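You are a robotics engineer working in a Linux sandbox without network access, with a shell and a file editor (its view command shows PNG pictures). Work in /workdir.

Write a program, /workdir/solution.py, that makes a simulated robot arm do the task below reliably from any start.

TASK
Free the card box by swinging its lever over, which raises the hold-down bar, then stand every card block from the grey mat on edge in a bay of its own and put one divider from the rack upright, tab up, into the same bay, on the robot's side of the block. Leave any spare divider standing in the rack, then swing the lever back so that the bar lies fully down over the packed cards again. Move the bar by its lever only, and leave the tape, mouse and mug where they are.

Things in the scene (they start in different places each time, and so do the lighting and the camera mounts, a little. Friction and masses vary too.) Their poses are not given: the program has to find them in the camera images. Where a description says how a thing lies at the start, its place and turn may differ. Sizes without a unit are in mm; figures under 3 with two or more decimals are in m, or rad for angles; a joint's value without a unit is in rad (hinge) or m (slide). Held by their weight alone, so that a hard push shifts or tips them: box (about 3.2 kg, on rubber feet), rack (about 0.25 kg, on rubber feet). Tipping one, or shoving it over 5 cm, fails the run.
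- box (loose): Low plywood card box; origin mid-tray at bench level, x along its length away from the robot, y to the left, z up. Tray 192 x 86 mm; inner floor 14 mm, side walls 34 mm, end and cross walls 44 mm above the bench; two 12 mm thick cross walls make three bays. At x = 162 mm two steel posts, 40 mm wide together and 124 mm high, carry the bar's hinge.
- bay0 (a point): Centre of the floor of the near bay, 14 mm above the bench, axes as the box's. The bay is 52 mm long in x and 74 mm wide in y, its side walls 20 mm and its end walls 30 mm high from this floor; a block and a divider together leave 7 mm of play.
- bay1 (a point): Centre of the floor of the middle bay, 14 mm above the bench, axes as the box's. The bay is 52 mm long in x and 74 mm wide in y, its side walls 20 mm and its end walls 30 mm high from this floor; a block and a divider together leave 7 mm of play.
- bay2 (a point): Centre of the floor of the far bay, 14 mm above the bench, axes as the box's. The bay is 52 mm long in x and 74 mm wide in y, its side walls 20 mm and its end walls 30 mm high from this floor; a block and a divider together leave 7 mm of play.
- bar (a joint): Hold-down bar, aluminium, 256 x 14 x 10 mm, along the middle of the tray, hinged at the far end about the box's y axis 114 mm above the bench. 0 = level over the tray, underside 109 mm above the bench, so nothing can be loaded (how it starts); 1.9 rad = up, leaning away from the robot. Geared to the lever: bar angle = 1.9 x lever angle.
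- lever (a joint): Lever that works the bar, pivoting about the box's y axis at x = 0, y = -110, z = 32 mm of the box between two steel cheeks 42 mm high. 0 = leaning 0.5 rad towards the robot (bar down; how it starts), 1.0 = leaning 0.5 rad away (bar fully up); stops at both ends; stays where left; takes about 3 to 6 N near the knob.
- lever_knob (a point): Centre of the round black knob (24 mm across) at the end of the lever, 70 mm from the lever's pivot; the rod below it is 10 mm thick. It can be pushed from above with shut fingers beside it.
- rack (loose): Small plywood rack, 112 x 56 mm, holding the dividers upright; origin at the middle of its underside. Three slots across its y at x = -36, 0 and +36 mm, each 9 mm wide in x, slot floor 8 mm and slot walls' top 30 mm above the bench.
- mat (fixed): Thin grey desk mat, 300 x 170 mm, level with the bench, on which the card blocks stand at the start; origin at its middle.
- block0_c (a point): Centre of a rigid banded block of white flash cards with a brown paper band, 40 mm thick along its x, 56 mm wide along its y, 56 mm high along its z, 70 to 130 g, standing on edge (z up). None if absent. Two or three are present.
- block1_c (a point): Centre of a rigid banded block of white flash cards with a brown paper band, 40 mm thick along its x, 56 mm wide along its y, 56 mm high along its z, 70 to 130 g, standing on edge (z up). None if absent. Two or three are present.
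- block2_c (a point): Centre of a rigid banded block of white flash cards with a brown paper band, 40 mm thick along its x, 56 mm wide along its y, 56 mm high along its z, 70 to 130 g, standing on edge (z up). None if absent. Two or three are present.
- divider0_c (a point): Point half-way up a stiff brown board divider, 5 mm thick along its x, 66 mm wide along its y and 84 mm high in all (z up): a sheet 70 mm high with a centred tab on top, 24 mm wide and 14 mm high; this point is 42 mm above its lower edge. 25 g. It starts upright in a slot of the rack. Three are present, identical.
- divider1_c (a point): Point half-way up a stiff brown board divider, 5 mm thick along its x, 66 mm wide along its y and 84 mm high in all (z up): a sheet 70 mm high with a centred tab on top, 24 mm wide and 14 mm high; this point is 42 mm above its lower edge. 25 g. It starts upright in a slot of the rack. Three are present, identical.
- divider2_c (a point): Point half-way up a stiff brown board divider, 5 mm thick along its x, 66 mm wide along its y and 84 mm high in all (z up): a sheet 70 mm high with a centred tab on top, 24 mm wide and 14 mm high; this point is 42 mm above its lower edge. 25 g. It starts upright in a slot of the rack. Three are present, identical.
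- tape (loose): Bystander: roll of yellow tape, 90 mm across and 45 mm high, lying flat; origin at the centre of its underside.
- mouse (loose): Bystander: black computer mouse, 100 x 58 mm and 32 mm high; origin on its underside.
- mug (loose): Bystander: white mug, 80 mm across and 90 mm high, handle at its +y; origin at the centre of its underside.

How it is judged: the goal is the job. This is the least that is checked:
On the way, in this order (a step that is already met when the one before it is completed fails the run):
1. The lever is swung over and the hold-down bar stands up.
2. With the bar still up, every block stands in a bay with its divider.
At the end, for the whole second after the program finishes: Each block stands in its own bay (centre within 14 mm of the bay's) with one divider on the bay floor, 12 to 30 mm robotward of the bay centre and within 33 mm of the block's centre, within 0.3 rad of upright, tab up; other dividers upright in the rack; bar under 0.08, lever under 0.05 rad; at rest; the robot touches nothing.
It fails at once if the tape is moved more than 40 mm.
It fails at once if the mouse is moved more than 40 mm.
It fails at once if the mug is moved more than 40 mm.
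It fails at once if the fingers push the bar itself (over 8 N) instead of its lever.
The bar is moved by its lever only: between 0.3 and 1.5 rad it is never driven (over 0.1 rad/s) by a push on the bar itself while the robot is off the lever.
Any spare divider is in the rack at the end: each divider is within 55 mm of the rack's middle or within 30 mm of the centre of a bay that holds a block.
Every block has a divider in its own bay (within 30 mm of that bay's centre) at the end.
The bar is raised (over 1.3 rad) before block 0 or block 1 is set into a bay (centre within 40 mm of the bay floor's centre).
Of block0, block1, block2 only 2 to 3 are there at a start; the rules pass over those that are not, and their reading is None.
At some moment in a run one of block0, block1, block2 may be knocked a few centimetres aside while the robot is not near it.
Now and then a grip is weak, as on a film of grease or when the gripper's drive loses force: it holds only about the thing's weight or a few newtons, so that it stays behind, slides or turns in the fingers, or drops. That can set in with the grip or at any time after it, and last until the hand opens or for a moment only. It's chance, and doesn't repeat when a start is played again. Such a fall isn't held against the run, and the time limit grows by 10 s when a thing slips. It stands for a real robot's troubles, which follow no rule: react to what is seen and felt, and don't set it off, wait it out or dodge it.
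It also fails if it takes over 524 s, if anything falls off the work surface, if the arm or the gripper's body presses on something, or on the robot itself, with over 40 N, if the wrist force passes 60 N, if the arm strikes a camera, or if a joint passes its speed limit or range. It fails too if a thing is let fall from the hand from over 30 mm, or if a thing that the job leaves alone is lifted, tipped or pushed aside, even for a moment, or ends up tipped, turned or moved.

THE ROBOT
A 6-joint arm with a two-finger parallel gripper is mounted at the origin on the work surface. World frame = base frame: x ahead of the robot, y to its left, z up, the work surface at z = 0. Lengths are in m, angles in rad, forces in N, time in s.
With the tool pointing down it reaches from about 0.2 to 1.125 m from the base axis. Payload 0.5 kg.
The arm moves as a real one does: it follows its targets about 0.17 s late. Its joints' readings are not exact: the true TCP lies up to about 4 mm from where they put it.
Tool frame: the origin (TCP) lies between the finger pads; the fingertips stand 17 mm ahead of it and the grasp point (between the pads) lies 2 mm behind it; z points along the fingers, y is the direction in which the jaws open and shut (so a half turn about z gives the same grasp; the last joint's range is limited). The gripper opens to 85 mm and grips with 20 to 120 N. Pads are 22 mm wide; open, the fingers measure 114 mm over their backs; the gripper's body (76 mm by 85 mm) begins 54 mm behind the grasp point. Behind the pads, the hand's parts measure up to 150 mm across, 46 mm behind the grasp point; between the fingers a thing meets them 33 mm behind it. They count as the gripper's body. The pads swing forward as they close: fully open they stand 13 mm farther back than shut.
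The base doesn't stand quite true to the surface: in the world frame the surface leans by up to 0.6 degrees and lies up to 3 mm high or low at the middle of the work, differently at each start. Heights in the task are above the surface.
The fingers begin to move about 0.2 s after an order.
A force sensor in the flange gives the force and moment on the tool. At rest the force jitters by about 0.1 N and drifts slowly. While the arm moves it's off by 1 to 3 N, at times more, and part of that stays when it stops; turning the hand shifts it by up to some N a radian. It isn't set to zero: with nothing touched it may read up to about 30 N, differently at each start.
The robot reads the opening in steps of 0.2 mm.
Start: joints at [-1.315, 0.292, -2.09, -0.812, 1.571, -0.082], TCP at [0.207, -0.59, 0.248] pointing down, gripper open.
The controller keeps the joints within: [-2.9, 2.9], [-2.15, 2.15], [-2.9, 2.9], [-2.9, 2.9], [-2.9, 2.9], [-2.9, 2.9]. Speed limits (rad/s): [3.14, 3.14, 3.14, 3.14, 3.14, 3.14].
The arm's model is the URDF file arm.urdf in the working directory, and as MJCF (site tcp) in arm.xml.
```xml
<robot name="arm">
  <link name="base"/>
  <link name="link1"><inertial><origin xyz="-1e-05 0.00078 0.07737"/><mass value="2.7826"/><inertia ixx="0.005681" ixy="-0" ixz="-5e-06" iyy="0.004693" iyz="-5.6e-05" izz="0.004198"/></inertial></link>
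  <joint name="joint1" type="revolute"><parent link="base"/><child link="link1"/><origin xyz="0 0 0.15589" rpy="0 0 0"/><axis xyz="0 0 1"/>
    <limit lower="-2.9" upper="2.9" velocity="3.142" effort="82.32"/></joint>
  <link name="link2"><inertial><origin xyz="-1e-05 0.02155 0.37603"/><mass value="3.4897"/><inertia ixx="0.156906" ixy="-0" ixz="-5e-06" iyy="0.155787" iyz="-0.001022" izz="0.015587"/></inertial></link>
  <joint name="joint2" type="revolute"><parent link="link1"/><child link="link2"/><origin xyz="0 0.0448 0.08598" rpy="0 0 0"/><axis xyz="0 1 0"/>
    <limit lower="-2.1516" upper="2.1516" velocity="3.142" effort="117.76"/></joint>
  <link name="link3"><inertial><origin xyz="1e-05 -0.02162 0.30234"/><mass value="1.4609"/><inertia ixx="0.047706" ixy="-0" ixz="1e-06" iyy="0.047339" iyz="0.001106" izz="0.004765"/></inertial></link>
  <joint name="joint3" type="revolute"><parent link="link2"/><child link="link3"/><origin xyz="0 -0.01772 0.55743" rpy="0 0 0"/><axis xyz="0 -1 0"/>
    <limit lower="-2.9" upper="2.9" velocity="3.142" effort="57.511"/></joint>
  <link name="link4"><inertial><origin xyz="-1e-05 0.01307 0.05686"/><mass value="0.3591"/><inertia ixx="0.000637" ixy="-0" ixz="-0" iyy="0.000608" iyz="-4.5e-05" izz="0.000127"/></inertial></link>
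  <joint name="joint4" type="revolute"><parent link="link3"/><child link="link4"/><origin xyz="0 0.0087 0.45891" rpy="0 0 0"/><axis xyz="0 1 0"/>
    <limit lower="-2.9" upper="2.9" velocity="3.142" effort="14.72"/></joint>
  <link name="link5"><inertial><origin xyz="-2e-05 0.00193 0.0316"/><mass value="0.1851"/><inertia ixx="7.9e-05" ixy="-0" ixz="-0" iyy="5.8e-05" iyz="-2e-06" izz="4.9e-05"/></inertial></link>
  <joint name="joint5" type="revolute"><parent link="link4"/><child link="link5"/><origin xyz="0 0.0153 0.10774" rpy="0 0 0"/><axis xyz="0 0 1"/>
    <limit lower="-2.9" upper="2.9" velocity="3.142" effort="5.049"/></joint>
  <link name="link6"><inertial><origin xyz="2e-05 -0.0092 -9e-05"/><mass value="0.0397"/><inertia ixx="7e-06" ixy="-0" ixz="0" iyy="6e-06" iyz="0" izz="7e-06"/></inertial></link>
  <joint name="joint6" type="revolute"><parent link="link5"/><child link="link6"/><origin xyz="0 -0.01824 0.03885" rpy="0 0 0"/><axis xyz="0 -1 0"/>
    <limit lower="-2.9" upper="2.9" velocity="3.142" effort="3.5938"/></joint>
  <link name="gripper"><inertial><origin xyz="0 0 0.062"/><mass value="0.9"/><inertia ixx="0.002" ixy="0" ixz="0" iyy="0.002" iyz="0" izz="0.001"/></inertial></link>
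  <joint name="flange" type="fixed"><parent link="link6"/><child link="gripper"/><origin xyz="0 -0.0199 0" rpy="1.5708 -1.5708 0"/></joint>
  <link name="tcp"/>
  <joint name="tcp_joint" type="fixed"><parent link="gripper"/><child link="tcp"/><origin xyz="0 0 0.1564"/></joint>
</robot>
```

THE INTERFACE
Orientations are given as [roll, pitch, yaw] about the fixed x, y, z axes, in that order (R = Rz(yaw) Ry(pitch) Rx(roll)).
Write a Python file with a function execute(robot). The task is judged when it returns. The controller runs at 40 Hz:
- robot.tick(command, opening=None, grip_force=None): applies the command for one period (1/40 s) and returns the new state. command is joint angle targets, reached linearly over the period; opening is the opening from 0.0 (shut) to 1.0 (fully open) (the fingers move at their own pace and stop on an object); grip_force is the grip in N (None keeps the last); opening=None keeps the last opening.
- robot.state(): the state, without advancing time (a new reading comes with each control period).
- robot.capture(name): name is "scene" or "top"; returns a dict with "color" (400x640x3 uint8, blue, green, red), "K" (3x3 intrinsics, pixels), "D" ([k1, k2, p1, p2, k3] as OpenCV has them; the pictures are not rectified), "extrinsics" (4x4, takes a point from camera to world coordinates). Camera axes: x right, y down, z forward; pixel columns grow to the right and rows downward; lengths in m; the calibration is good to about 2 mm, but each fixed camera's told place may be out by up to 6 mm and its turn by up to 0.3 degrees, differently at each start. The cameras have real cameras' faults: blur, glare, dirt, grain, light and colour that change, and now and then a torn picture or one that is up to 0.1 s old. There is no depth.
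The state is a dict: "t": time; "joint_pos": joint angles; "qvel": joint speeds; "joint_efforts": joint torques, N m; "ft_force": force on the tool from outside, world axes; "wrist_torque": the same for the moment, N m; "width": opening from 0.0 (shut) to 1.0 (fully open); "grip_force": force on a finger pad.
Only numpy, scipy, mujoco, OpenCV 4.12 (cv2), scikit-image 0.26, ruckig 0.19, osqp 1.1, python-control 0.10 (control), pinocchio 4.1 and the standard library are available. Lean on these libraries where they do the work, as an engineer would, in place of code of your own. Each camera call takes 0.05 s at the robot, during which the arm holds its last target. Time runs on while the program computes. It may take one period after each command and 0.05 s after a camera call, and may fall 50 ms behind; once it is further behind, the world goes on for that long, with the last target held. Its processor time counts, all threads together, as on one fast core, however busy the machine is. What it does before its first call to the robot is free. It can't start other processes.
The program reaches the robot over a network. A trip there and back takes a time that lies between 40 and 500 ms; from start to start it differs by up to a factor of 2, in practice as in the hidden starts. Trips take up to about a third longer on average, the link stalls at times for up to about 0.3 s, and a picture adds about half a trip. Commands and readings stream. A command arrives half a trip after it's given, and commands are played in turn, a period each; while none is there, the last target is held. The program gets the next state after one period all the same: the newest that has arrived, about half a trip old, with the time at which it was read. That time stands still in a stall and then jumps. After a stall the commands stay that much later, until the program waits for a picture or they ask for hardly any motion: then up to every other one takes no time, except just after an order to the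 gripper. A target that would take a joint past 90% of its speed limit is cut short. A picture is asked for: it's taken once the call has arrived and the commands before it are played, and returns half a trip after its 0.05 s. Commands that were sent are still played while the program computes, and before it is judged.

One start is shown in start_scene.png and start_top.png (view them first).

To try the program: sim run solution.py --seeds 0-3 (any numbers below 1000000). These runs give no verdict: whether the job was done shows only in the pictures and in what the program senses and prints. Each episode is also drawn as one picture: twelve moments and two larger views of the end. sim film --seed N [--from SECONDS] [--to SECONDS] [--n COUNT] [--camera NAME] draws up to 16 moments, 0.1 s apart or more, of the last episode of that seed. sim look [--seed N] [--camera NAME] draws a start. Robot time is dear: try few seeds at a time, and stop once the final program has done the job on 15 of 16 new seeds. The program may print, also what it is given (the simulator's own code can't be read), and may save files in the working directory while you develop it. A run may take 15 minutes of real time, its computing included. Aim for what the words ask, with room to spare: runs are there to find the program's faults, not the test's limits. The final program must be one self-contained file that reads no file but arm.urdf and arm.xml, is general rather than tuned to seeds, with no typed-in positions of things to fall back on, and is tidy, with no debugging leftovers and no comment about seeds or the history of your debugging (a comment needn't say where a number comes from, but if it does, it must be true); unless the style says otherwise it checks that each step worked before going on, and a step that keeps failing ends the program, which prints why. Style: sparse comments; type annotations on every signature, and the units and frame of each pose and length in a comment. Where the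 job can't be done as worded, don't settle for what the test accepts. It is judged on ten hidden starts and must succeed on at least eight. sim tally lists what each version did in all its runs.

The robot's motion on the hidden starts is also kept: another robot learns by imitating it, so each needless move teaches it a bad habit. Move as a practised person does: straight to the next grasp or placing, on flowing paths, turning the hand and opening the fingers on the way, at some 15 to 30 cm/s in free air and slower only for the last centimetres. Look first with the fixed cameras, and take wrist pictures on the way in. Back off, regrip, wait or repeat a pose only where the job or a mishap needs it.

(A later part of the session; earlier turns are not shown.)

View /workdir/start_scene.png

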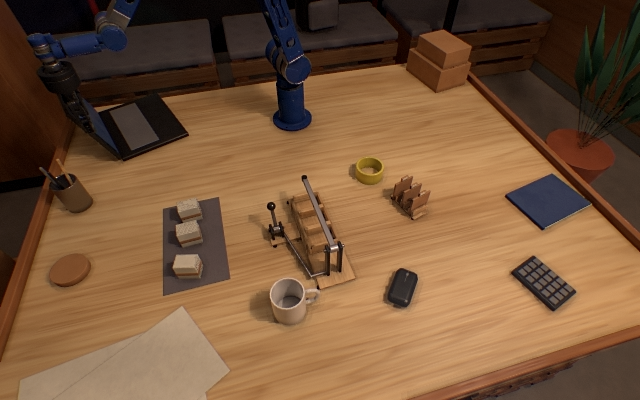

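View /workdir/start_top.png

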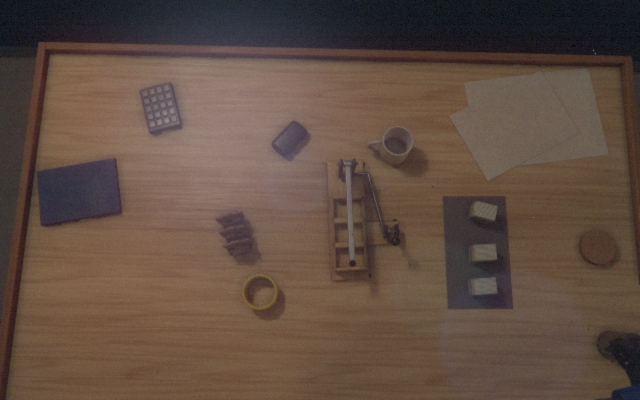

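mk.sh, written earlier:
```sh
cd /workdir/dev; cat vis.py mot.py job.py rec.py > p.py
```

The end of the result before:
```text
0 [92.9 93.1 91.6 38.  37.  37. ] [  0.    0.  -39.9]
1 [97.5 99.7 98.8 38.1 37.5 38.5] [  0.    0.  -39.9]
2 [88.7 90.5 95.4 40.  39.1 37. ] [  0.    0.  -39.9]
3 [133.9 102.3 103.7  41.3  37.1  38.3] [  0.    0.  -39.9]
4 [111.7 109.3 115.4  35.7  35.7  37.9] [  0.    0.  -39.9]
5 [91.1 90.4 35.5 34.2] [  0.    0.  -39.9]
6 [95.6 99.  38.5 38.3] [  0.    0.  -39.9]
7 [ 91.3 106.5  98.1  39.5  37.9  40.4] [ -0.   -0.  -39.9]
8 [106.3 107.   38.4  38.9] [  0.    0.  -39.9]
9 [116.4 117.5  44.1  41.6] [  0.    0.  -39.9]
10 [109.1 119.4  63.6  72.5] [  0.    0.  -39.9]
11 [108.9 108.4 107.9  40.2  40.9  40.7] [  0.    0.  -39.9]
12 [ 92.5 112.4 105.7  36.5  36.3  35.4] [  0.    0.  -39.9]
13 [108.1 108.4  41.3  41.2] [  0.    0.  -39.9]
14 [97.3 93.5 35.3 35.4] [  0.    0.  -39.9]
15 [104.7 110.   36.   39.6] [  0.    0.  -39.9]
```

```bash
cd /workdir/dev; python - <<'E'
from ed import F
f=F('job.py')
f.sub('''        arm.gap = 0.0
        arm.hold(1.6''','''        if arm.log[-1].gap < plan.width + 3 * MM:
            arm.hold(1.2, lambda: arm.log[-1].gap > plan.width + 3 * MM)
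        arm.gap = 0.0
        arm.hold(1.6''')
f.sub("            if view is None and (block.tries == 0 or self.exit):","            stayed_behind = self.exit and distance(self.arm.hand, block.frame) > 40 * MM\n            if view is None and (block.tries == 0 or stayed_behind):")
f.sub("                self.find(missing, Dropped(missing.frame))","                missing.tries += 1\n                self.find(missing, Dropped(missing.frame))")
f.save()
E
sed -i "s/F=np.array(\[x\[2\]\['ft_force'\]/F=np.array([x[2]['ft_force']/" rec.py; sh mk.sh; cd ..; sim run dev/p.py --seeds 7-10
```

```text
seed 7: ran (93.25 s, 2.77 s of it while the program computed)
  peaks (forces smoothed over 0.04 s; joint_speed as a share of its limit): {'wrist_N': 22.4, 'joint_speed': 0.55}
  printed:
    3.5 survey [0.58, 0.69, 0.87, 1.07, 0.56] [1.0, 0.96, 0.94, 0.33]
    7.9 hand 0.69 [-1.   1.2 -1.2]
    14.4 lever 0.993 14.9 0.47
    14.4 track 0.71 25 0.0
    14.4 track 0.61 18 1.3
    14.4 track 0.47 26 1.7
    16.5 grip block 39.2 23
    20.1   held block 21.3 22 [0.  0.9 1.5] 0.013
    20.1   held block 25.0 22 [-0.   0.3  1.9] 0.035
    23.4   lower [-8.8  0.2  5.9] [-1.4  0.   1. ]
    26.7 track 0.69 26 1.0
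    26.7 track 0.53 26 0.6
    28.7 grip block 39.2 23
    32.4   held block 26.1 25 [-0.   0.7 -0.3] 0.005
    32.4   held block 28.2 25 [-0.   0.5 -0.8] 0.01
    35.2   lower [-8.8  0.   7. ] [-1.3 -0.9  0.8]
    38.7 track 0.65 26 0.2
    40.7 grip block 39.2 23
    44.3   held block 25.2 26 [-0.   1.1 -0.9] 0.011
    44.3   held block 27.5 26 [-0.   0.6 -0.8] 0.036
    47.1   lower [-6.7  1.   4.7] [-1.3  0.1  0.9]
    52.2 grip divider 4.2 23
    55.8   held divider 11.1 17 [-0.   2.6 -0.8] 0.003
    55.8   held divider 12.3 17 [ 0.   2.6 -1.1] 0.002
    55.8   rack 0.25 [0.6 0.1 0. ]
    59.6   deeper
    60.8   lower [-2.6  0.2  3.8] [ 0.4 -0.5  0.4]
    64.5 grip divider 4.2 25
    67.9   held divider 19.6 19 [ 0.  1. -1.] -0.0
    67.9   held divider 21.4 19 [-0.   1.6 -1.6] -0.018
    68.0   rack 0.33 [1. 0. 0.]
    72.2   lower [-1.2  0.2  4.1] [ 0.4 -0.3  0.3]
    75.9 grip divider 4.2 26
    79.1   held divider 14.9 19 [ 0.  -0.1 -0.3] -0.003
    79.1   held divider 16.1 20 [-0.  -0.1 -0.8] -0.007
    79.1   rack 0.34 [-0.1  1.9  0. ]
    82.9   deeper
    83.6   lower [-0.5  0.7  3.2] [ 0.2 -0.  -0. ]
    86.3 inspect block 2 1.11 12 [69.8 -1.6 41.8]
    86.3 inspect block 1 1.33 15 [ 4.7 -8.  42. ]
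    86.3 inspect block 0 1.34 13 [-58.3  -1.1  41.8]
    86.3 inspect divider 0 0.62 26 [-85.2   4.2  55.9]
    86.3 inspect divider 1 0.7 24 [-21.4  -1.4  56.4]
    86.3 inspect divider 2 0.65 19 [44.5  4.2 55.8]
    91.4 lever 0.0 37.4 0.75
    id 4ee445
    forces 10s:10 23s:13 29s:8 35s:21 41s:8 47s:24 61s:11
seed 8: ran (76.82 s, 3.45 s of it while the program computed)
  peaks (forces smoothed over 0.04 s; joint_speed as a share of its limit): {'wrist_N': 38.58, 'joint_speed': 0.6}
  printed:
    3.0 survey [0.48, 0.66, 0.72, 0.74, 0.49] [1.0, 0.78, 0.15, 0.05]
    7.5 hand 1.05 [ 3.7 -1.   0.6]
    14.0 lever 1.0 18.1 0.39
    14.0 track 0.74 27 0.6
    14.0 track 0.6 27 0.3
    15.9 grip block 39.2 21
    16.2 WEAK 0.005754237414875623
    17.9 grip block 39.2 23
    22.2   held block 18.2 25 [ 0.   0.1 -0.5] -0.001
    22.2   held block 20.4 25 [-0.   0.4 -0.8] -0.002
    25.6   deeper
    25.9   lower [-4.8  0.3  3. ] [-0.   0.5  1.1]
    29.9 track -0.01 27 0.1
    30.1  refound 0.51 12 135.9
    34.2 find block [17.1, 14.1, 6.4, 6.1, 5.1, 22.1, 16.8, 6.1, 9.9, 6.9, 0.5] (0.47, 47, array([ -51.8, -447.5,   28.7]), array([ -0.,   9., 100.]))
    37.4 grip block 39.4 22
    41.5   held block 13.7 25 [-0.   0.8 -1.6] 0.002
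    41.5   held block 15.3 25 [-0.   1.2 -2. ] -0.007
    44.1   lower [-3.1  0.   4.2] [-0.5  0.6  3.1]
    48.9 grip divider 4.2 25
    52.0   held divider 28.0 21 [ 0.  -1.1  0.3] -0.0
    52.0   held divider 30.2 21 [ 0.  -0.9  0.4] -0.004
    52.0   rack 0.44 [-2.   1.5  0. ]
    55.8   deeper
    57.2   lower [-1.1 -1.2  3.7] [ 0.5  0.3 -0.1]
    60.6 grip divider 4.2 25
    63.7   held divider 30.4 21 [-0.   0.4  0.5] -0.0
    63.7   held divider 32.7 21 [0.  0.5 0.4] -0.002
    63.8   rack 0.35 [-2.3 -0.5  0. ]
    67.7   lower [-1.8 -0.8  4.2] [ 0.4 -0.1 -0.1]
    70.1 inspect block 0 0.56 5 [-58.4   1.   42.1]
    70.1 inspect block 1 0.86 18 [ 6.2  0.9 42. ]
    70.1 inspect divider None 0.98 23 [ -9.1 174.9  50.2]
    70.1 inspect divider 0 0.8 6 [-83.6  -0.4  56.1]
    70.1 inspect divider 1 0.45 16 [-19.8   0.7  56.3]
    75.2 lever 0.0 25.2 0.5
    id 74ce38
    forces 10s:9 44s:40 57s:15 74s:11
    WEAKLOG at 16.2 after order 1.0 grip [7.  2.6 2.4 2.3] for 0.44 gap 39.8
seed 9: stopped at 48.67 s: the force at the wrist passed 60 N (48.67 s, 1.97 s of it while the program computed)
  peaks (forces smoothed over 0.04 s; joint_speed as a share of its limit): {'wrist_N': 60.36, 'joint_speed': 0.55}
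  printed:
    3.1 survey [0.54, 0.53, 0.94, 1.06, 0.43] [1.0, 0.99, 0.25, 0.21]
    8.1 hand 0.93 [3.2 3.8 1.3]
    14.0 lever 1.0 20.6 0.49
    14.0 track 0.62 22 0.4
    14.0 track 0.63 10 2.6
    16.2 grip block 39.2 22
    20.2   held block 17.1 25 [0.  0.4 1. ] -0.004
    20.2   held block 19.3 25 [0.  0.4 1. ] -0.01
    23.7   deeper
    24.7   lower [-6.1 -0.   3.1] [ 0.2 -0.6  0.9]
    28.4 track 0.64 24 0.6
    30.5 grip block 39.2 23
    34.3   held block 17.2 25 [0.  0.  0.8] -0.003
    34.3   held block 19.3 25 [0.  0.5 0.9] -0.017
    37.5   lower [-4.9  0.6  7.2] [ 0.2 -0.6  0.7]
    43.3 grip divider 4.2 25
    47.1   held divider 25.4 21 [-0.  -4.  -2.2] -0.0
    47.1   held divider 27.5 21 [ 0.  -4.2 -3.4] 0.006
    47.2   rack 0.4 [-2.3  0.2  0. ]
    48.3   lower [-3.2  0.1 15.5] [-1.3 -1.7 57.2]
    48.3 BLOCKED 57.2 [-2. -0.  0.] [-3.2  0.1 15.5 -0.1  0.6 -0. ]
    id 299822
    forces 11s:9 25s:32 27s:8 38s:13 48s:27
seed 10: ran (69.06 s, 2.49 s of it while the program computed)
  peaks (forces smoothed over 0.04 s; joint_speed as a share of its limit): {'wrist_N': 29.57, 'joint_speed': 0.57}
  printed:
    3.1 survey [0.71, 0.61, 1.02, 1.21, 0.74] [1.0, 0.88, 0.23, 0.12]
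    7.6 hand 0.9 [ 3.2  4.2 -1.7]
    14.1 lever 1.0 16.5 0.57
    14.1 track 0.77 25 0.3
    14.1 track 0.63 15 0.5
    16.1 grip block 39.2 23
    19.6   held block 19.2 26 [ 0.  -0.2  0.5] 0.006
    19.6   held block 21.6 26 [ 0.  -0.5  0.9] 0.011
    22.6   lower [-5.5  0.5  4. ] [-0.8  0.1  1. ]
    25.9 track 0.12 26 2.5
    26.0  refound 0.78 26 51.2
    28.2 grip block 39.4 20
    31.8   held block 25.8 25 [-0.  -2.7 -1.1] 0.004
    31.8   held block 28.2 25 [ 0.  -2.7 -1.5] 0.005
    34.6   lower [-7.2 -0.3  8.1] [-1.2 -0.   1.8]
    40.1 grip divider 4.2 26
    44.0   held divider 21.2 19 [-0.   1.  -1.9] -0.0
    44.0   held divider 22.9 19 [-0.   1.5 -2.2] -0.012
    44.0   rack 0.6 [-0.   0.3  0. ]
    47.5   lower [-1.2  1.2  6.2] [ 1.2 -0.   5.9]
    51.7 grip divider 4.2 24
    55.6   held divider 31.0 19 [-0.   0.3 -1.4] 0.001
    55.6   held divider 35.0 20 [ 0.   0.3 -1.3] -0.002
    55.6   rack 0.62 [0.1 0.4 0. ]
    59.5   lower [-1.2  1.3  5. ] [ 0.6 -0.   1.8]
    62.2 inspect block 1 1.24 16 [ 6.3 -0.4 41.7]
    62.2 inspect block 0 1.11 13 [-58.2   0.1  41.7]
    62.2 inspect divider None 0.96 21 [  85.4 -311.8   50. ]
    62.2 inspect divider 0 0.83 24 [-83.9  -0.7  56.2]
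    62.2 inspect divider 1 0.41 20 [-17.9  -4.7  55.9]
    67.3 lever 0.0 67.6 1.35
    id e1a287
    forces 10s:9 16s:9 23s:10 29s:10 35s:31 47s:25 66s:10
    WEAKLOG at 44.8 after order 5.47 grip [ 2.9  1.8 24.6 24.5] for 0.13 gap 4.0
seed 7 drawn, picture: /workdir/pics/film_33_7.png
seed 8 drawn, picture: /workdir/pics/film_33_8.png
seed 9 drawn, picture: /workdir/pics/film_33_9.png
seed 10 drawn, picture: /workdir/pics/film_33_10.png
4 run
```

```bash
cd /workdir/dev; cat > t17.py <<'E'
from pl import *
from p import *
ims=[]
h=sys.argv[1]
T,C,D=pickle.load(open(f'dev/data/r_{h}.pkl','rb'))
for j in map(int,sys.argv[2:]):
    L=D['looks'][j]; c=C[L['i']][2]; v=View(c,D['cams'][L['names'][0]=='top'])
    parts=[p for n,f,b in L['things'] if b is not None for p in placed(BLOCK if n=='block' else DIVIDER,f)]+placed(TRAY[1:7],D['B'])
    if 'held' in L: parts+=placed(BLOCK if L['thing']=='block' else DIVIDER,L['hand']@L['held'])
    for dr in (0,1): ims.append(crop(c,v,[(parts,np.eye(4))],apply(D['B'],[0,0,.07]),55,8,draw=dr))
sheet(ims,2)
E
python t17.py 299822 -2 -1; python pl.py 299822 20 49
```

View /tmp/m.png

View /tmp/pl.png

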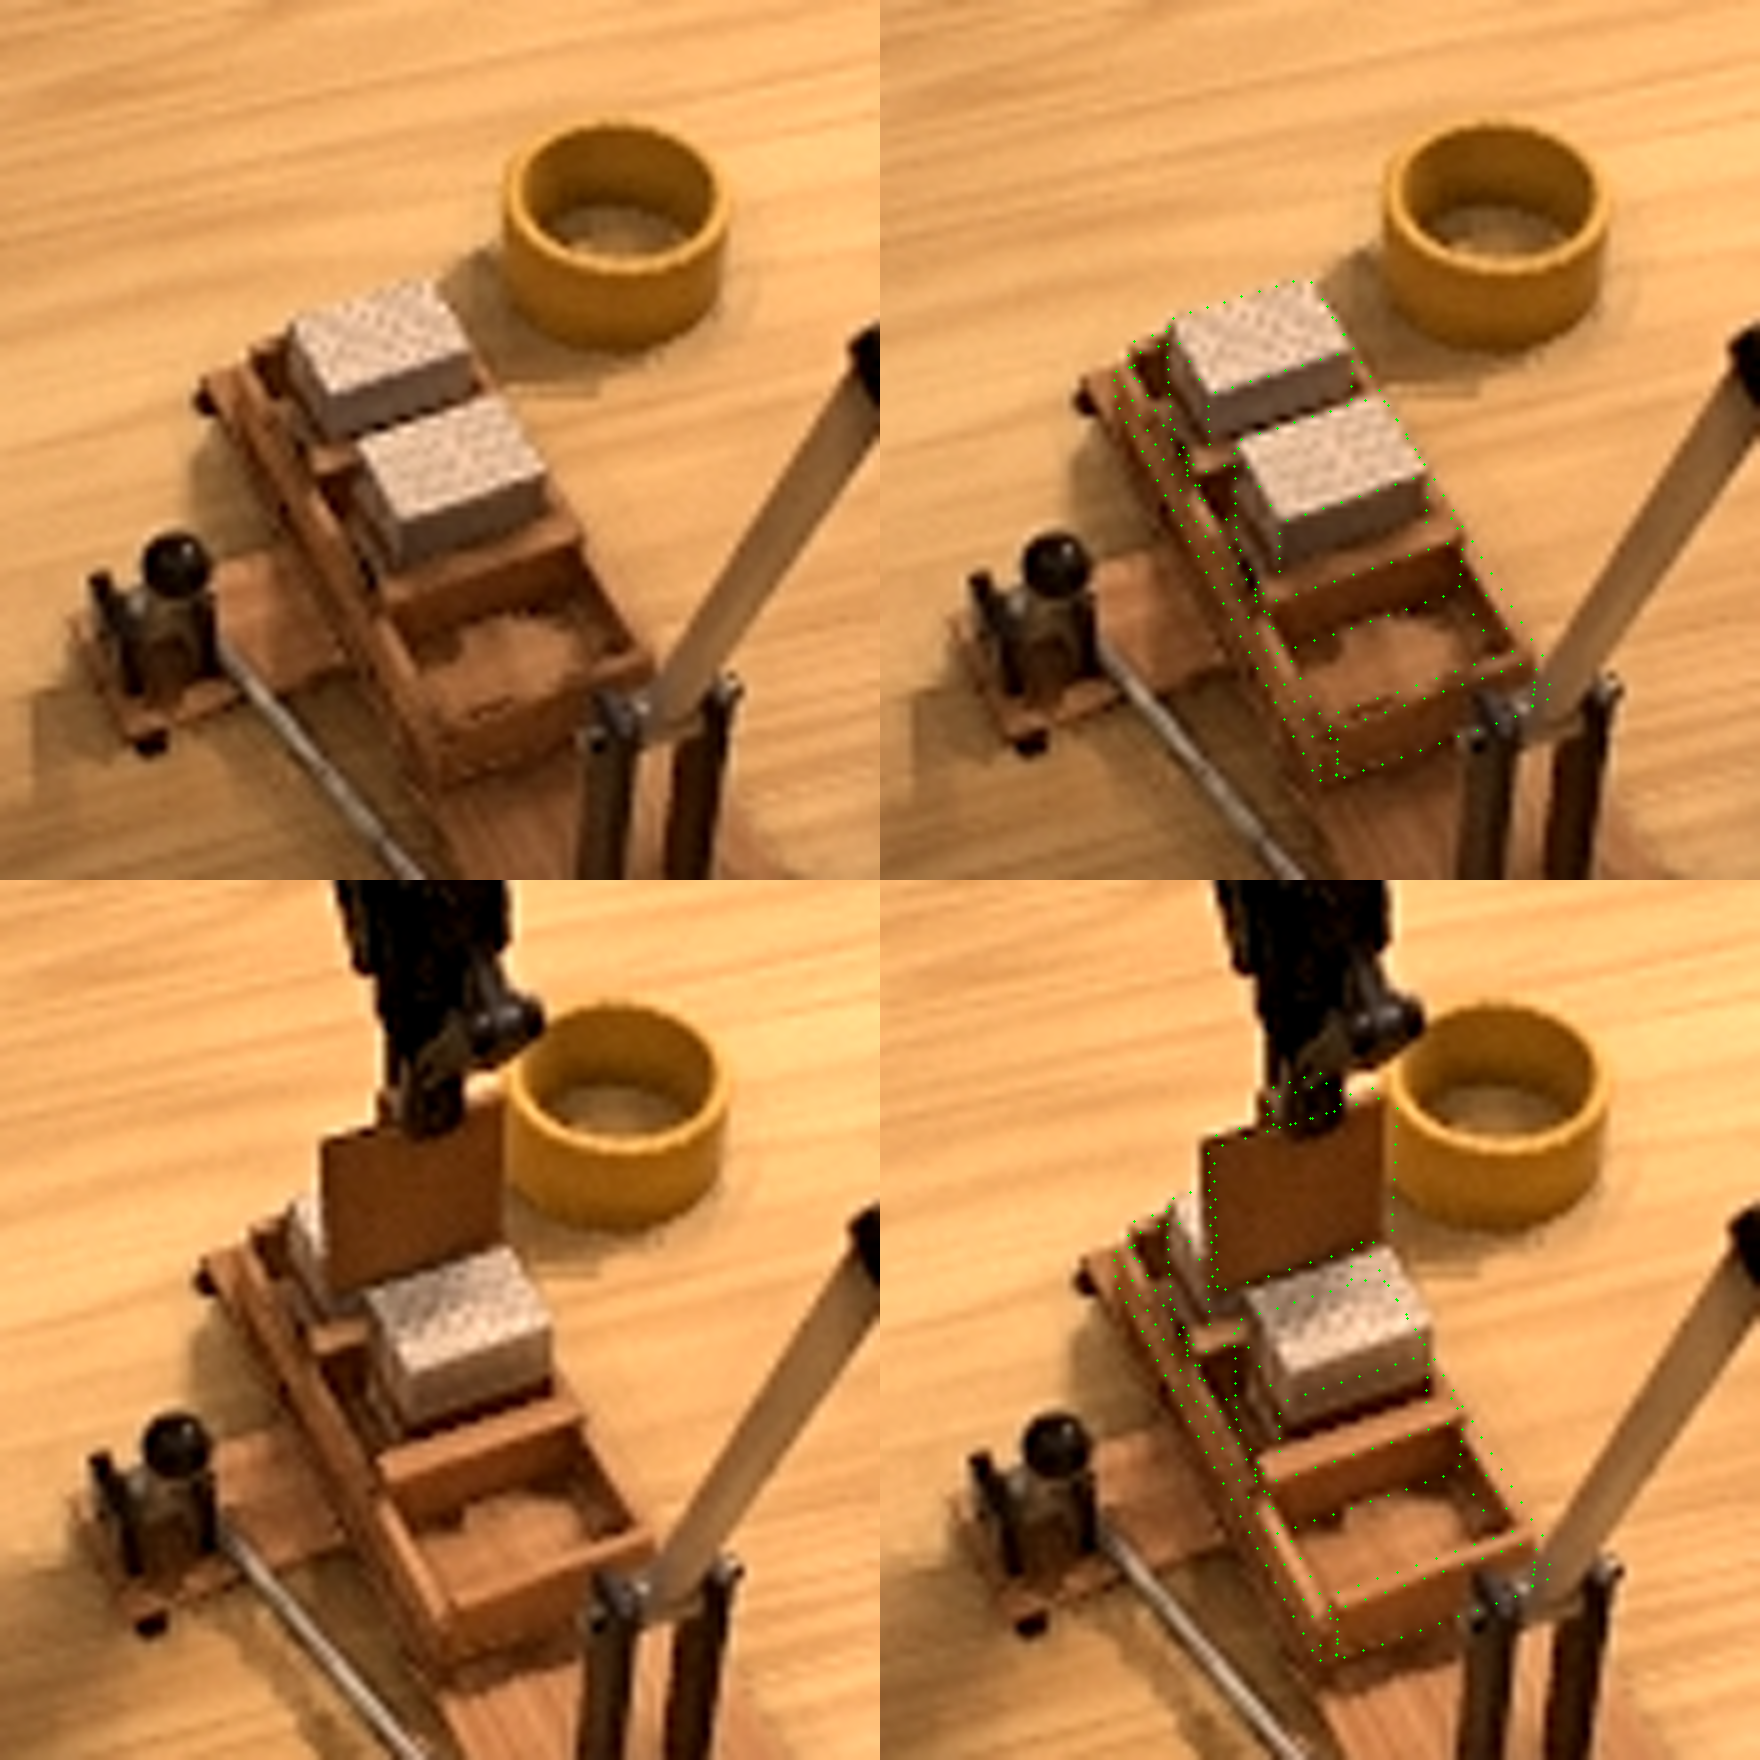

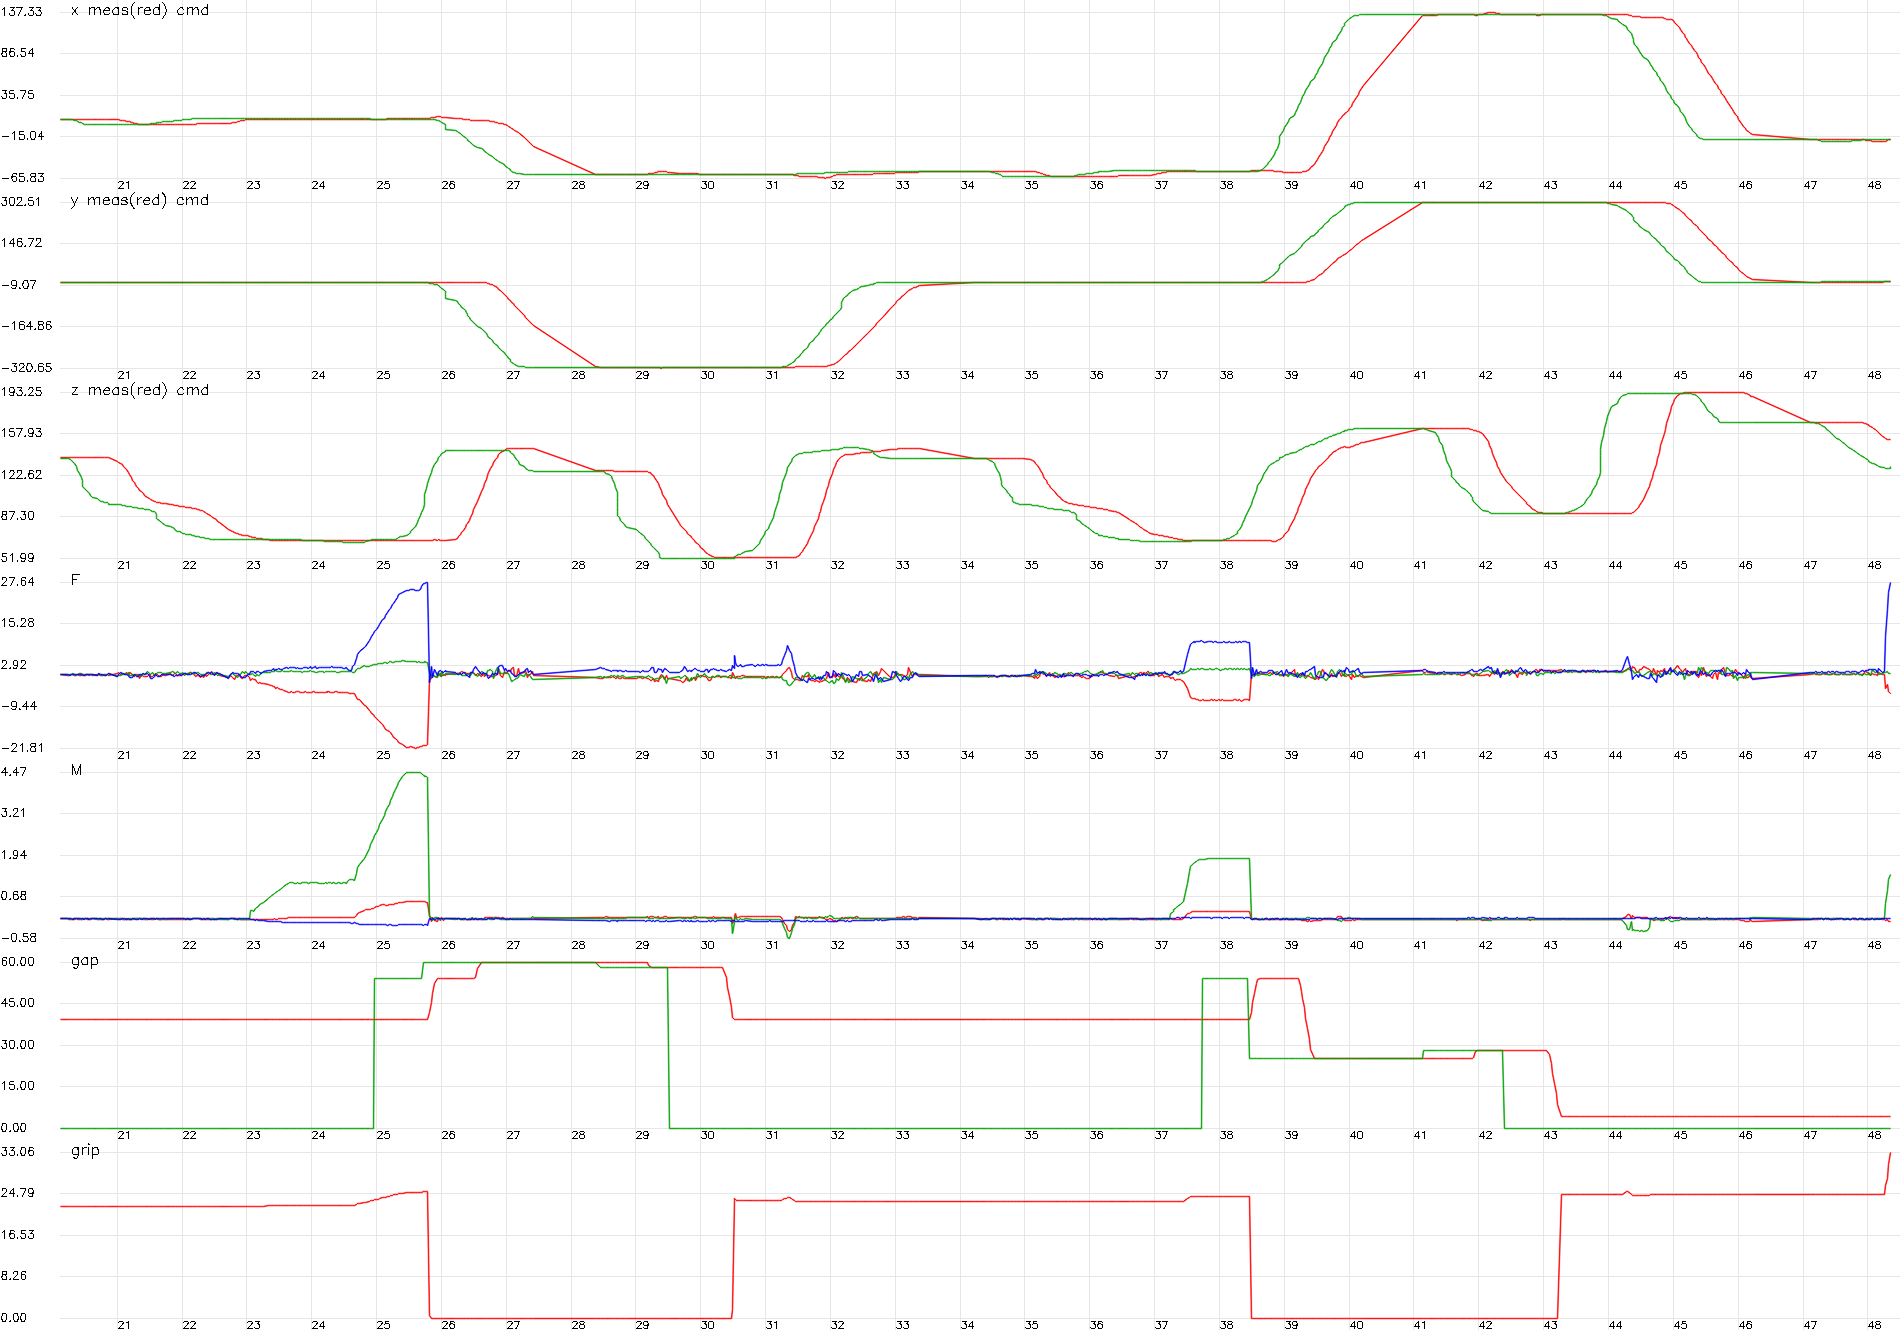

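```bash
cd /workdir/dev; python t17.py 4ee445 9 11 12; cp /tmp/m.png /tmp/a.png; python t17.py e1a287 7 9; python -c "
import cv2,numpy as np
a=cv2.imread('/tmp/a.png');b=cv2.imread('/tmp/m.png')
L=[a[i*880:(i+1)*880,880:] for i in range(3)]+[a[1760:,:880],b[880:,880:],b[880:,:880]]
cv2.imwrite('/tmp/m.png',np.vstack([np.hstack([l[100:800,100:750] for l in L[i:i+3]]) for i in (0,3)]))"
```

View /tmp/m.png

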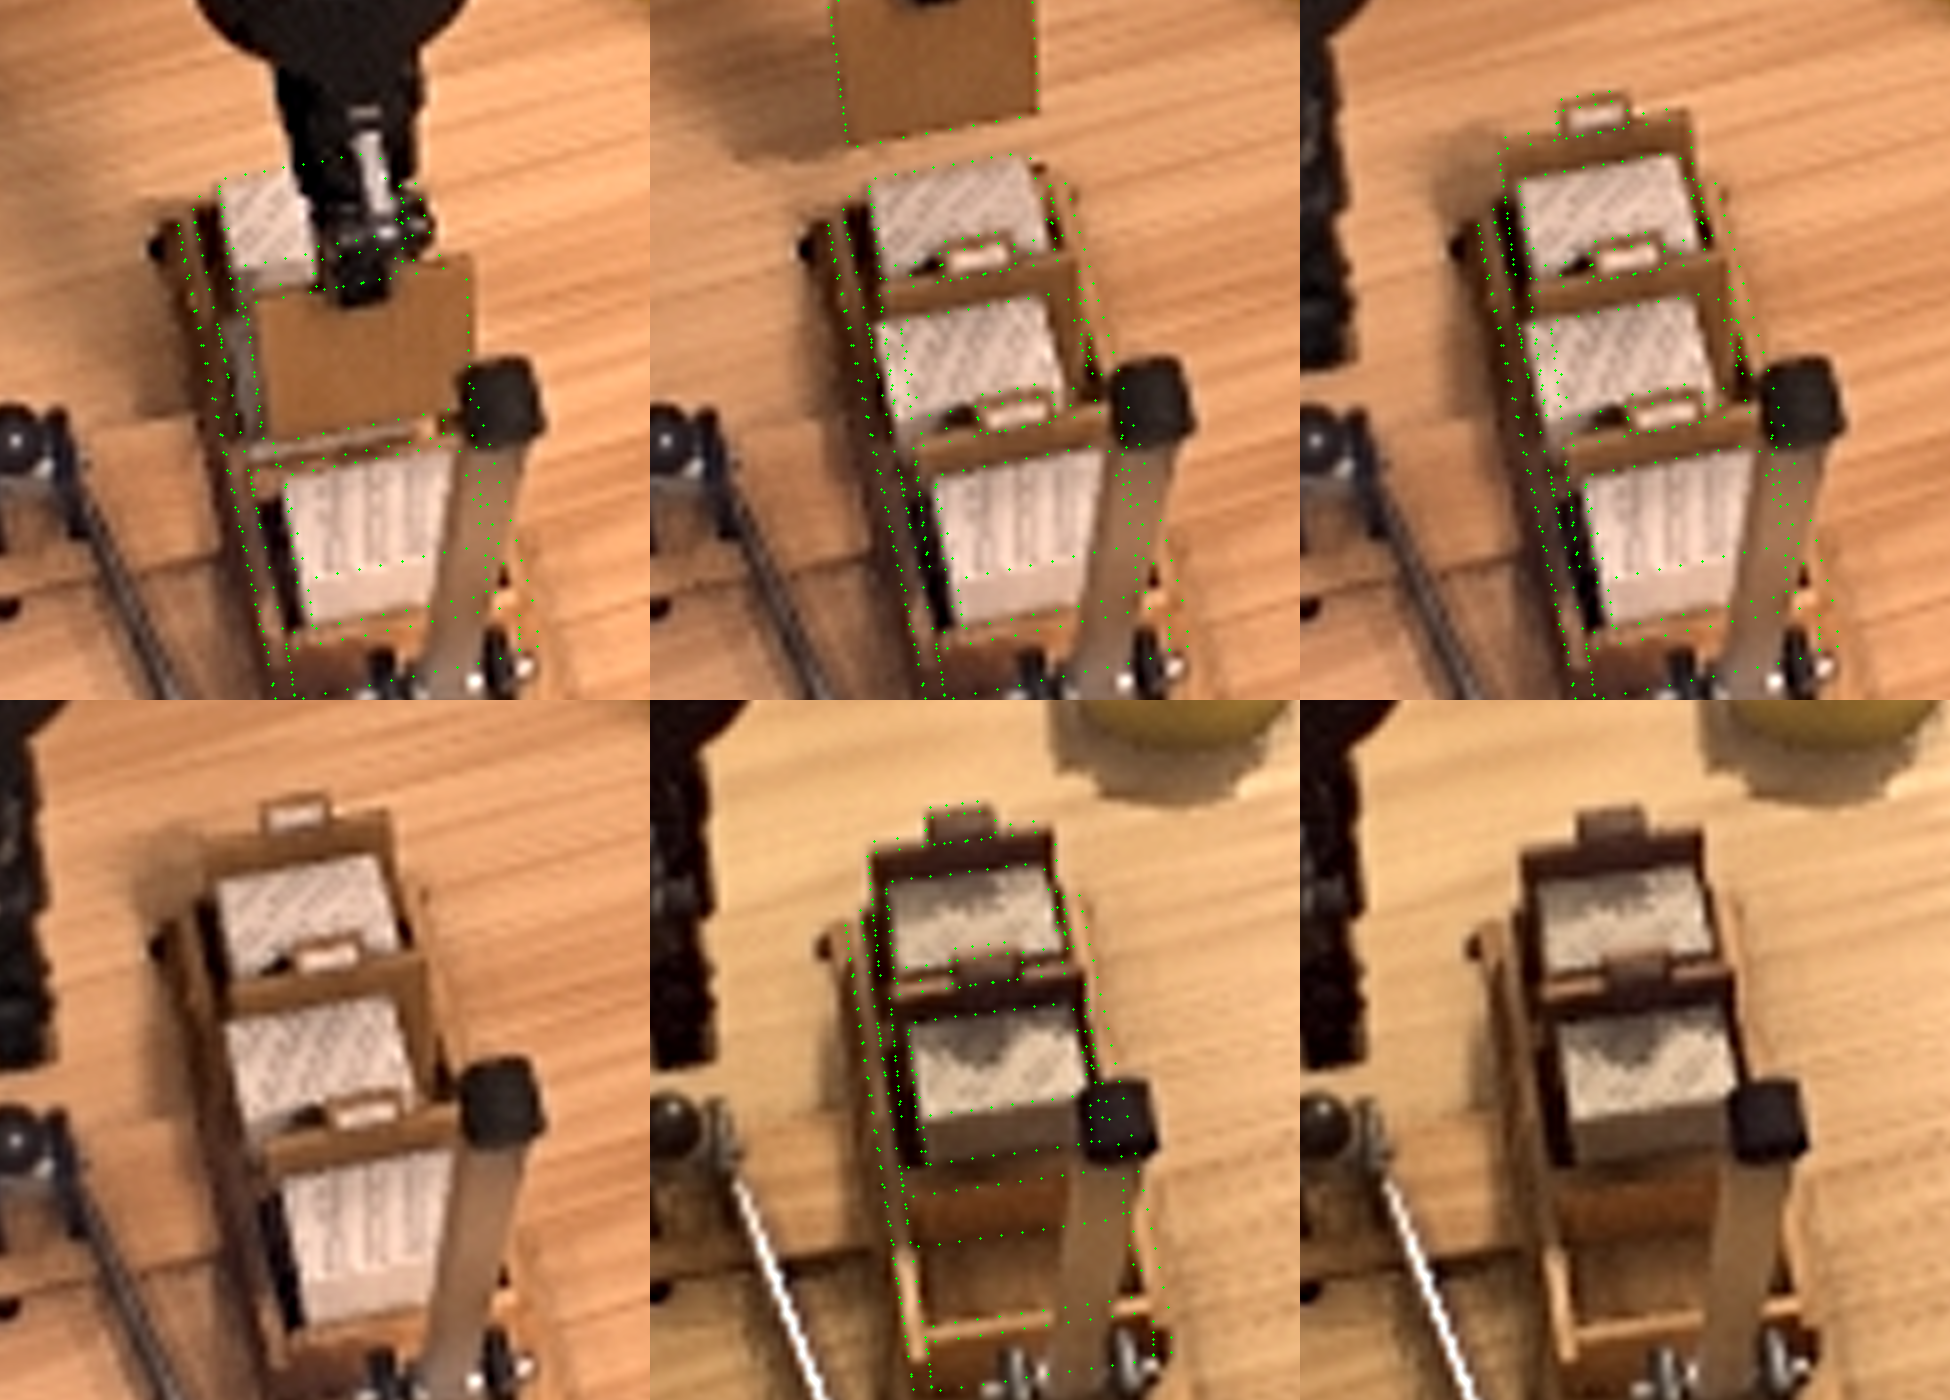

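```bash
cd /workdir/dev; python - <<'E'
from ed import F
f=F('job.py')
f.sub('''        self.touch_offset = {"block": 2 * MM, "divider": 1.5 * MM}  # by which each meets the floor early
''','''        self.wall_offset = 0.0  # m along the box, of the far walls as felt from where they are seen
''')
f.between("    def bay_around(","    # ---- moving",'''    def stowed_in(self, thing: Thing) -> int | None:
        """The bay, if the thing stands in one as the job asks."""
        frame = np.linalg.solve(self.box, thing.frame)
        x, y, z = frame[:3, 3]
        bay = int(np.abs(np.array(BAY_X) - x).argmin())
        x -= BAY_X[bay]
        if abs(frame[0, 0]) < 0.96 or abs(y) > 14 * MM or abs(z - FLOOR - thing.half[2]) > 5 * MM:
            return None
        if thing.is_block:
            return bay if abs(x) < 11 * MM else None
        has_block = any(block.bay == bay for block in self.blocks)
        return bay if has_block and tilt(frame) < 0.28 and -28 * MM < x < -12 * MM else None

''')
f.sub("def check_held(self, thing: Thing, plan: Plan) -> None:","def check_held(self, thing: Thing, plan: Plan) -> View:")
f.between("            if change[2, 3] > -2.5","    def track_rack",'''            change[2, 3] = min(change[2, 3], 0.0)
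            plan.held = pivot @ change @ np.linalg.solve(pivot, plan.held)
        thing.frame = hand @ plan.held
        return seen

''')
f.between("    def way_in(","    def sidestep",'''    def block_setback(self, view: View, bay: int) -> float:
        """By how many mm a knock has left the bay's block short of the far wall; all of its play if it is not seen."""
        block = next(b for b in self.blocks if b.bay == bay)
        blockers = self.blockers(block)
        seen = max((fit([view], BLOCK, self.box @ pose((BAY_X[bay] + x * MM, 0, FLOOR + 28 * MM)), flat(4 * MM, 0.08), blockers)
                    for x in (-4, 5)), key=lambda f: f.score)
        face = local(self.box, corners(placed(BLOCK, seen.frame)))[:, 0].min() - BAY_X[bay]
        log('  block',round(seen.quality,2),round(seen.seen),round(face*1e3,1),local(self.box,seen.frame[:3,3])*1e3)  # DEV
        return float(np.clip((BLOCK_AHEAD - 20 * MM - face) / MM, 0, 12)) if seen.quality > 0.3 else 12.0

    def way_in(self, thing: Thing, plan: Plan, view: View, bay: int) -> list[tuple[float, float, float]]:
        """Steps into the bay: mm along the box and up from the thing's place, and speed in m/s."""
        if thing.is_block:
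            return [(-6, 45, 0.2), (-6, 33, 0.06), (-6, 25, CREEP), (-1, 7, 0.04), (1.5, 4, 0.015), (1.5, 2, 0.01)]
        down = [(0, 32, 0.03), (0, 15, 0.011), (0, 4, 0.025), (0, 0, 0.01)]
        setback = self.block_setback(view, bay)
        if setback < 2.5 and plan.across:
            return [(-4, 68, 0.2), (-4, 52, 0.05), (0, 40, 0.04), *down]
        # The divider goes down behind the block and pushes it home.
        entry = -min(setback + 4, 13)
        return [(entry, 60, 0.06), (entry, 50, CREEP), (entry, 37, 0.04), (1, 37, 0.015), (0, 34, 0.015), *down]

    def lower(self, plan: Plan, steps: Sequence[tuple[float, float, float]]) -> Array:
        """Take the held thing through the steps, unless it meets something; returns the wrench felt."""
        arm, felt, first = self.arm, self.arm.feeler(), len(self.arm.log)
        place = plan.rest @ np.linalg.inv(plan.held)
        ways = [Way(raised(pose(x * MM * self.box[:3, 0]) @ place, z * MM), speed, 3 * MM) for x, z, speed in steps]

        def stopped() -> bool:
            return felt()[2] > 6 or self.empty(plan)

        def has_slid() -> bool:
            return arm.log[-1].grip > 0.7 * GRIP and any(r.grip < 0.4 * GRIP for r in arm.log[first:])

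        if arm.move(ways, lambda: stopped() or has_slid()) and not stopped():
            log('SLID')  # DEV
            arm.move([replace(w, speed=0.004) for w in ways if w.hand[2, 3] < arm.hand[2, 3]] or ways[-1:], stopped)
        arm.hold(1.0, lambda: stopped() or abs((arm.log[-1].hand - arm.hand)[2, 3]) < 0.6 * MM)
        if self.empty(plan):
            raise self.loss(plan)
        log('  lower',felt()[:3],local(self.box,(arm.log[-1].hand@plan.held)[:3,3])*1e3-local(self.box,plan.rest[:3,3])*1e3)  # DEV
        return felt()

''')
f.between("    def insert(","    # ---- the steps",'''    def insert(self, thing: Thing, plan: Plan, bay: int) -> None:
        """From over the bay, set the thing into it."""
        arm, aim, over = self.arm, plan.rest, self.arm.hand
        for _ in range(4):
            view = self.check_held(thing, plan)
            if not thing.is_block:
                self.track_rack(view, thing)
            wrench = self.lower(plan, self.way_in(thing, plan, view, bay))
            hand = arm.log[-1].hand
            thing.frame = hand @ plan.held
            early = thing.frame[2, 3] - plan.rest[2, 3]
            if early < 15 * MM:
                break
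            plan.rest = pose(self.sidestep(thing, wrench, FLOOR + early)) @ plan.rest
            log('BLOCKED',round(early*1e3,1),local(aim,plan.rest[:3,3])*1e3,wrench)  # DEV
            arm.move([Way(raised(hand, 8 * MM), 0.04, 4 * MM), Way(over, 0.12)])
        else:
            raise Failure(f"the {thing.name} does not go into its bay")
        if thing.is_block and plan.across and early < 5 * MM:
            self.wall_offset = float((thing.frame - aim)[:3, 3] @ self.box[:3, 0])
        self.release(hand, plan.width + 14 * MM)
        thing.frame, thing.bay = aim, bay
        if early > 6 * MM or not plan.across:
            raise Dropped(aim)

    def stow(self, thing: Thing, bay: int) -> None:
        """One go at standing a thing in a bay."""
        thing.tries += 1
        if thing.tries > TRIES:
            raise Failure(f"a {thing.name} is still not in its bay after {TRIES} tries")
        x = BAY_X[bay] + BLOCK_AHEAD + (0.0 if thing.is_block else self.wall_offset - DIVIDER_BEHIND)
        try:
            plan, to_bay = self.choose(thing, self.box @ pose((x, 0, FLOOR + thing.half[2])))
            self.grip(thing, plan)
            if not self.carry(thing, plan, 85 * MM if to_bay else 25 * MM):
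                return
            if to_bay:
                self.insert(thing, plan, bay)
            else:
                self.lower(plan, [(0, 12, 0.06), (0, 3, CREEP)])
                self.release(self.arm.log[-1].hand, plan.gap)
                raise Dropped(plan.rest)
        except Dropped as mishap:
            self.find(thing, mishap)

''')
f.between("            taken = [other.bay","    def pack_dividers",'''            taken = [other.bay for other in self.blocks]
            self.stow(block, max(bay for bay in range(len(self.blocks)) if bay not in taken))

''')
f.sub("block.bay, local(self.box, block.frame[:3, 3])[0] - DIVIDER_BEHIND)","block.bay)")
f.sub("(2 * MM, 3 * MM, MM, 0.01, 0.04, 0.03)","(3 * MM, 4 * MM, MM, 0.01, 0.04, 0.04)")
f.sub("CREEP = 0.009","CREEP = 0.007")
f.save()
E
cat > inj.py <<'E'

import hashlib as _hh
_tick=Arm.tick; _init=Job.__init__; _carry=Job.carry; _chk=Job.check_held
ST={'n':0}
def _i(s,r):
    _init(s,r); ST['job']=s
    ST['spec']=list(SPEC[_hh.md5(np.array(REC.C[1][2]['extrinsics']).tobytes()).hexdigest()[:6]])
def _c(s,thing,plan,lowest):
    ST['armed']=None
    if ST['spec'] and ST['spec'][0][0]==thing.name:
        sp=ST['spec'].pop(0)
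        if sp[1]=='drop': ST['armed']=(s.arm.hand,sp[2])
        if sp[1]=='shift': plan.rest=pose(s.box[:3,:3]@np.array(sp[2])*MM)@plan.rest; log('INJECT shift',sp[2])
    return _carry(s,thing,plan,lowest)
def _t(s):
    a=ST.get('armed')
    if a and distance(s.hand,a[0])>a[1]*MM: ST['armed']=None; ST['n']=8; ST['g']=s.log[-1].gap+.006; log('INJECT drop')
    if ST['n']>0:
        ST['n']-=1; g=s.gap; s.gap=ST['g']; _tick(s); s.gap=g
    else: _tick(s)
Job.__init__=_i; Job.carry=_c; Arm.tick=_t
E
cat > run.sh <<'E'
#!/bin/sh
# usage: run.sh seeds 'SPEC'
cd /workdir/dev; sh mk.sh; (cat p.py; echo "SPEC=$2"; cat inj.py) > x.py; cd ..; sim run dev/x.py --seeds $1 | sed 's/array//g'
E
sh run.sh 9-10 "{'299822':[('divider','shift',(0,7,0)),('divider','drop',90)],'e1a287':[('block','drop',130),('divider','drop',140)]}"
```

```text
seed 9: stopped at 54.68 s: the force at the wrist passed 60 N (54.68 s, 2.45 s of it while the program computed)
  peaks (forces smoothed over 0.04 s; joint_speed as a share of its limit): {'wrist_N': 60.57, 'joint_speed': 0.58}
  printed:
    3.7 survey [0.54, 0.53, 0.94, 1.06, 0.43] [1.0, 0.99, 0.25, 0.21]
    8.6 hand 0.92 [3.5 3.7 1.6]
    14.5 lever 1.0 20.5 0.48
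    14.5 track 0.6 22 0.4
    14.5 track 0.63 10 2.6
    16.6 grip block 39.2 24
    16.9 WEAK 0.0052596091140809185
    18.9 grip block 39.2 22
    23.0   held block 17.1 25 [0.  0.3 1. ] -0.006
    23.0   held block 19.2 25 [-0.   0.8  0.6] -0.039
    26.3   lower [-1.6 -0.8 -0.6] [ 0.5 -0.7  2.6]
    29.9 track 0.64 24 0.5
    32.0 grip block 39.2 24
    35.8   held block 16.5 25 [-0.   0.2  1.1] -0.004
    35.8   held block 18.6 25 [0.  0.5 1. ] -0.014
    39.2   lower [-0.8  0.4  0.9] [ 0.3 -0.7  2.5]
    44.9 grip divider 4.2 26
    44.9 INJECT shift (0, 7, 0)
    48.7   held divider 24.8 21 [ 0.  -4.3 -0.6] -0.003
    48.7   held divider 26.7 21 [ 0.  -4.3 -1. ] -0.005
    48.8   rack 0.4 [-2.4 -0.   0. ]
    48.8   block 0.99 20 -26.4 [-5.2  8.1 42. ]
    53.9   lower [-2.  -1.9  7.8] [ 1.  -0.1 20.2]
    53.9 BLOCKED 20.2 [ 0. -3.  0.] [-2.  -1.9  7.8 -0.3  0.4  0.1]
    id 299822
    forces 11s:9 54s:30
    WEAKLOG at 16.8 after order 1.14 grip [5.4 5.  5.  5. ] for 0.42 gap 39.6
seed 10: ran (67.68 s, 6.71 s of it while the program computed)
  peaks (forces smoothed over 0.04 s; joint_speed as a share of its limit): {'wrist_N': 8.44, 'joint_speed': 0.57}
  printed:
    3.5 survey [0.71, 0.61, 1.02, 1.21, 0.74] [1.0, 0.88, 0.23, 0.12]
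    7.8 hand 0.87 [ 3.4  4.2 -1.2]
    14.4 lever 1.0 16.7 0.57
    14.4 track 0.78 25 0.2
    14.4 track 0.62 15 0.5
    16.4 grip block 39.2 21
    17.5 INJECT drop
    18.6 LOST [  49.7 -162.9   88.3] [ -8.7 116.4 140.3]
    22.7 find block [43.6, 41.7, 24.9, 22.6, 20.5, 50.0, 48.9, 29.3, 27.4, 26.8, 22.0] (1.05, 47, ([-69.2, 310.2,  28.1]), ([  1.,   1., 100.]))
    22.8 PLAN True False False 0.0 0.0 0.068 [ -0.   -0.  -21.2]
    26.5 grip block 55.3 20
    30.1   held block 14.1 20 [0.  0.3 1.2] 0.003
    30.1   held block 16.4 21 [-0.  -6.7 -7.5] 0.611
    33.2   lower [-5.2  0.1  2. ] [-0.7 -0.2  2.4]
    38.4 find block [45.7, 45.1, 45.1, 40.3, 38.1, 33.4, 45.9, 33.2, 43.1, 32.0, 37.5] (0.92, 50, ([-9.6,  1.1, 69.8]), ([-82.,   3., -57.]))
    38.4 PLAN True False False 0.57 0.39 0.068 [-1.2  0.  20.9]
    42.7 grip block 0.0 0
    47.6 find block [9.3, 9.2, 8.9, 8.8, 8.8, 9.4, 9.5, 9.9, 8.5, 8.9, 38.7] (0.83, 47, ([-8.6,  1. , 71.3]), ([-81.,  -2.,  58.]))
    47.6 PLAN True False False 0.56 0.39 0.068 [-1.2  0.  20.9]
    51.9 grip block 0.0 0
    56.8 find block [8.9, 8.7, 8.5, 8.4, 8.3, 8.9, 9.3, 8.8, 9.5, 7.0, 35.7] (0.89, 40, ([-8.5,  0.9, 71.3]), ([-81.,  -1.,  58.]))
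    57.0 PLAN True False False 0.56 0.39 0.068 [-1.2 -0.  20.9]
    61.2 grip block 0.0 0
    66.0 find block [2.9, 2.7, 2.6, 2.6, 2.6, 3.3, 4.4, 3.2, 2.7, 2.8, 35.8] (0.89, 40, ([-8.5,  0.9, 71.4]), ([-81.,  -1.,  58.]))
    Stopped: a block is still not in its bay after 5 tries
    id e1a287
    forces 10s:8 26s:20
    WEAKLOG at 18.2 after order 0.48 grip [4. 0. 0. 0.] for 4.65 gap 0.0
seed 9 drawn, picture: /workdir/pics/film_35_9.png
seed 10 drawn, picture: /workdir/pics/film_35_10.png
2 run
```

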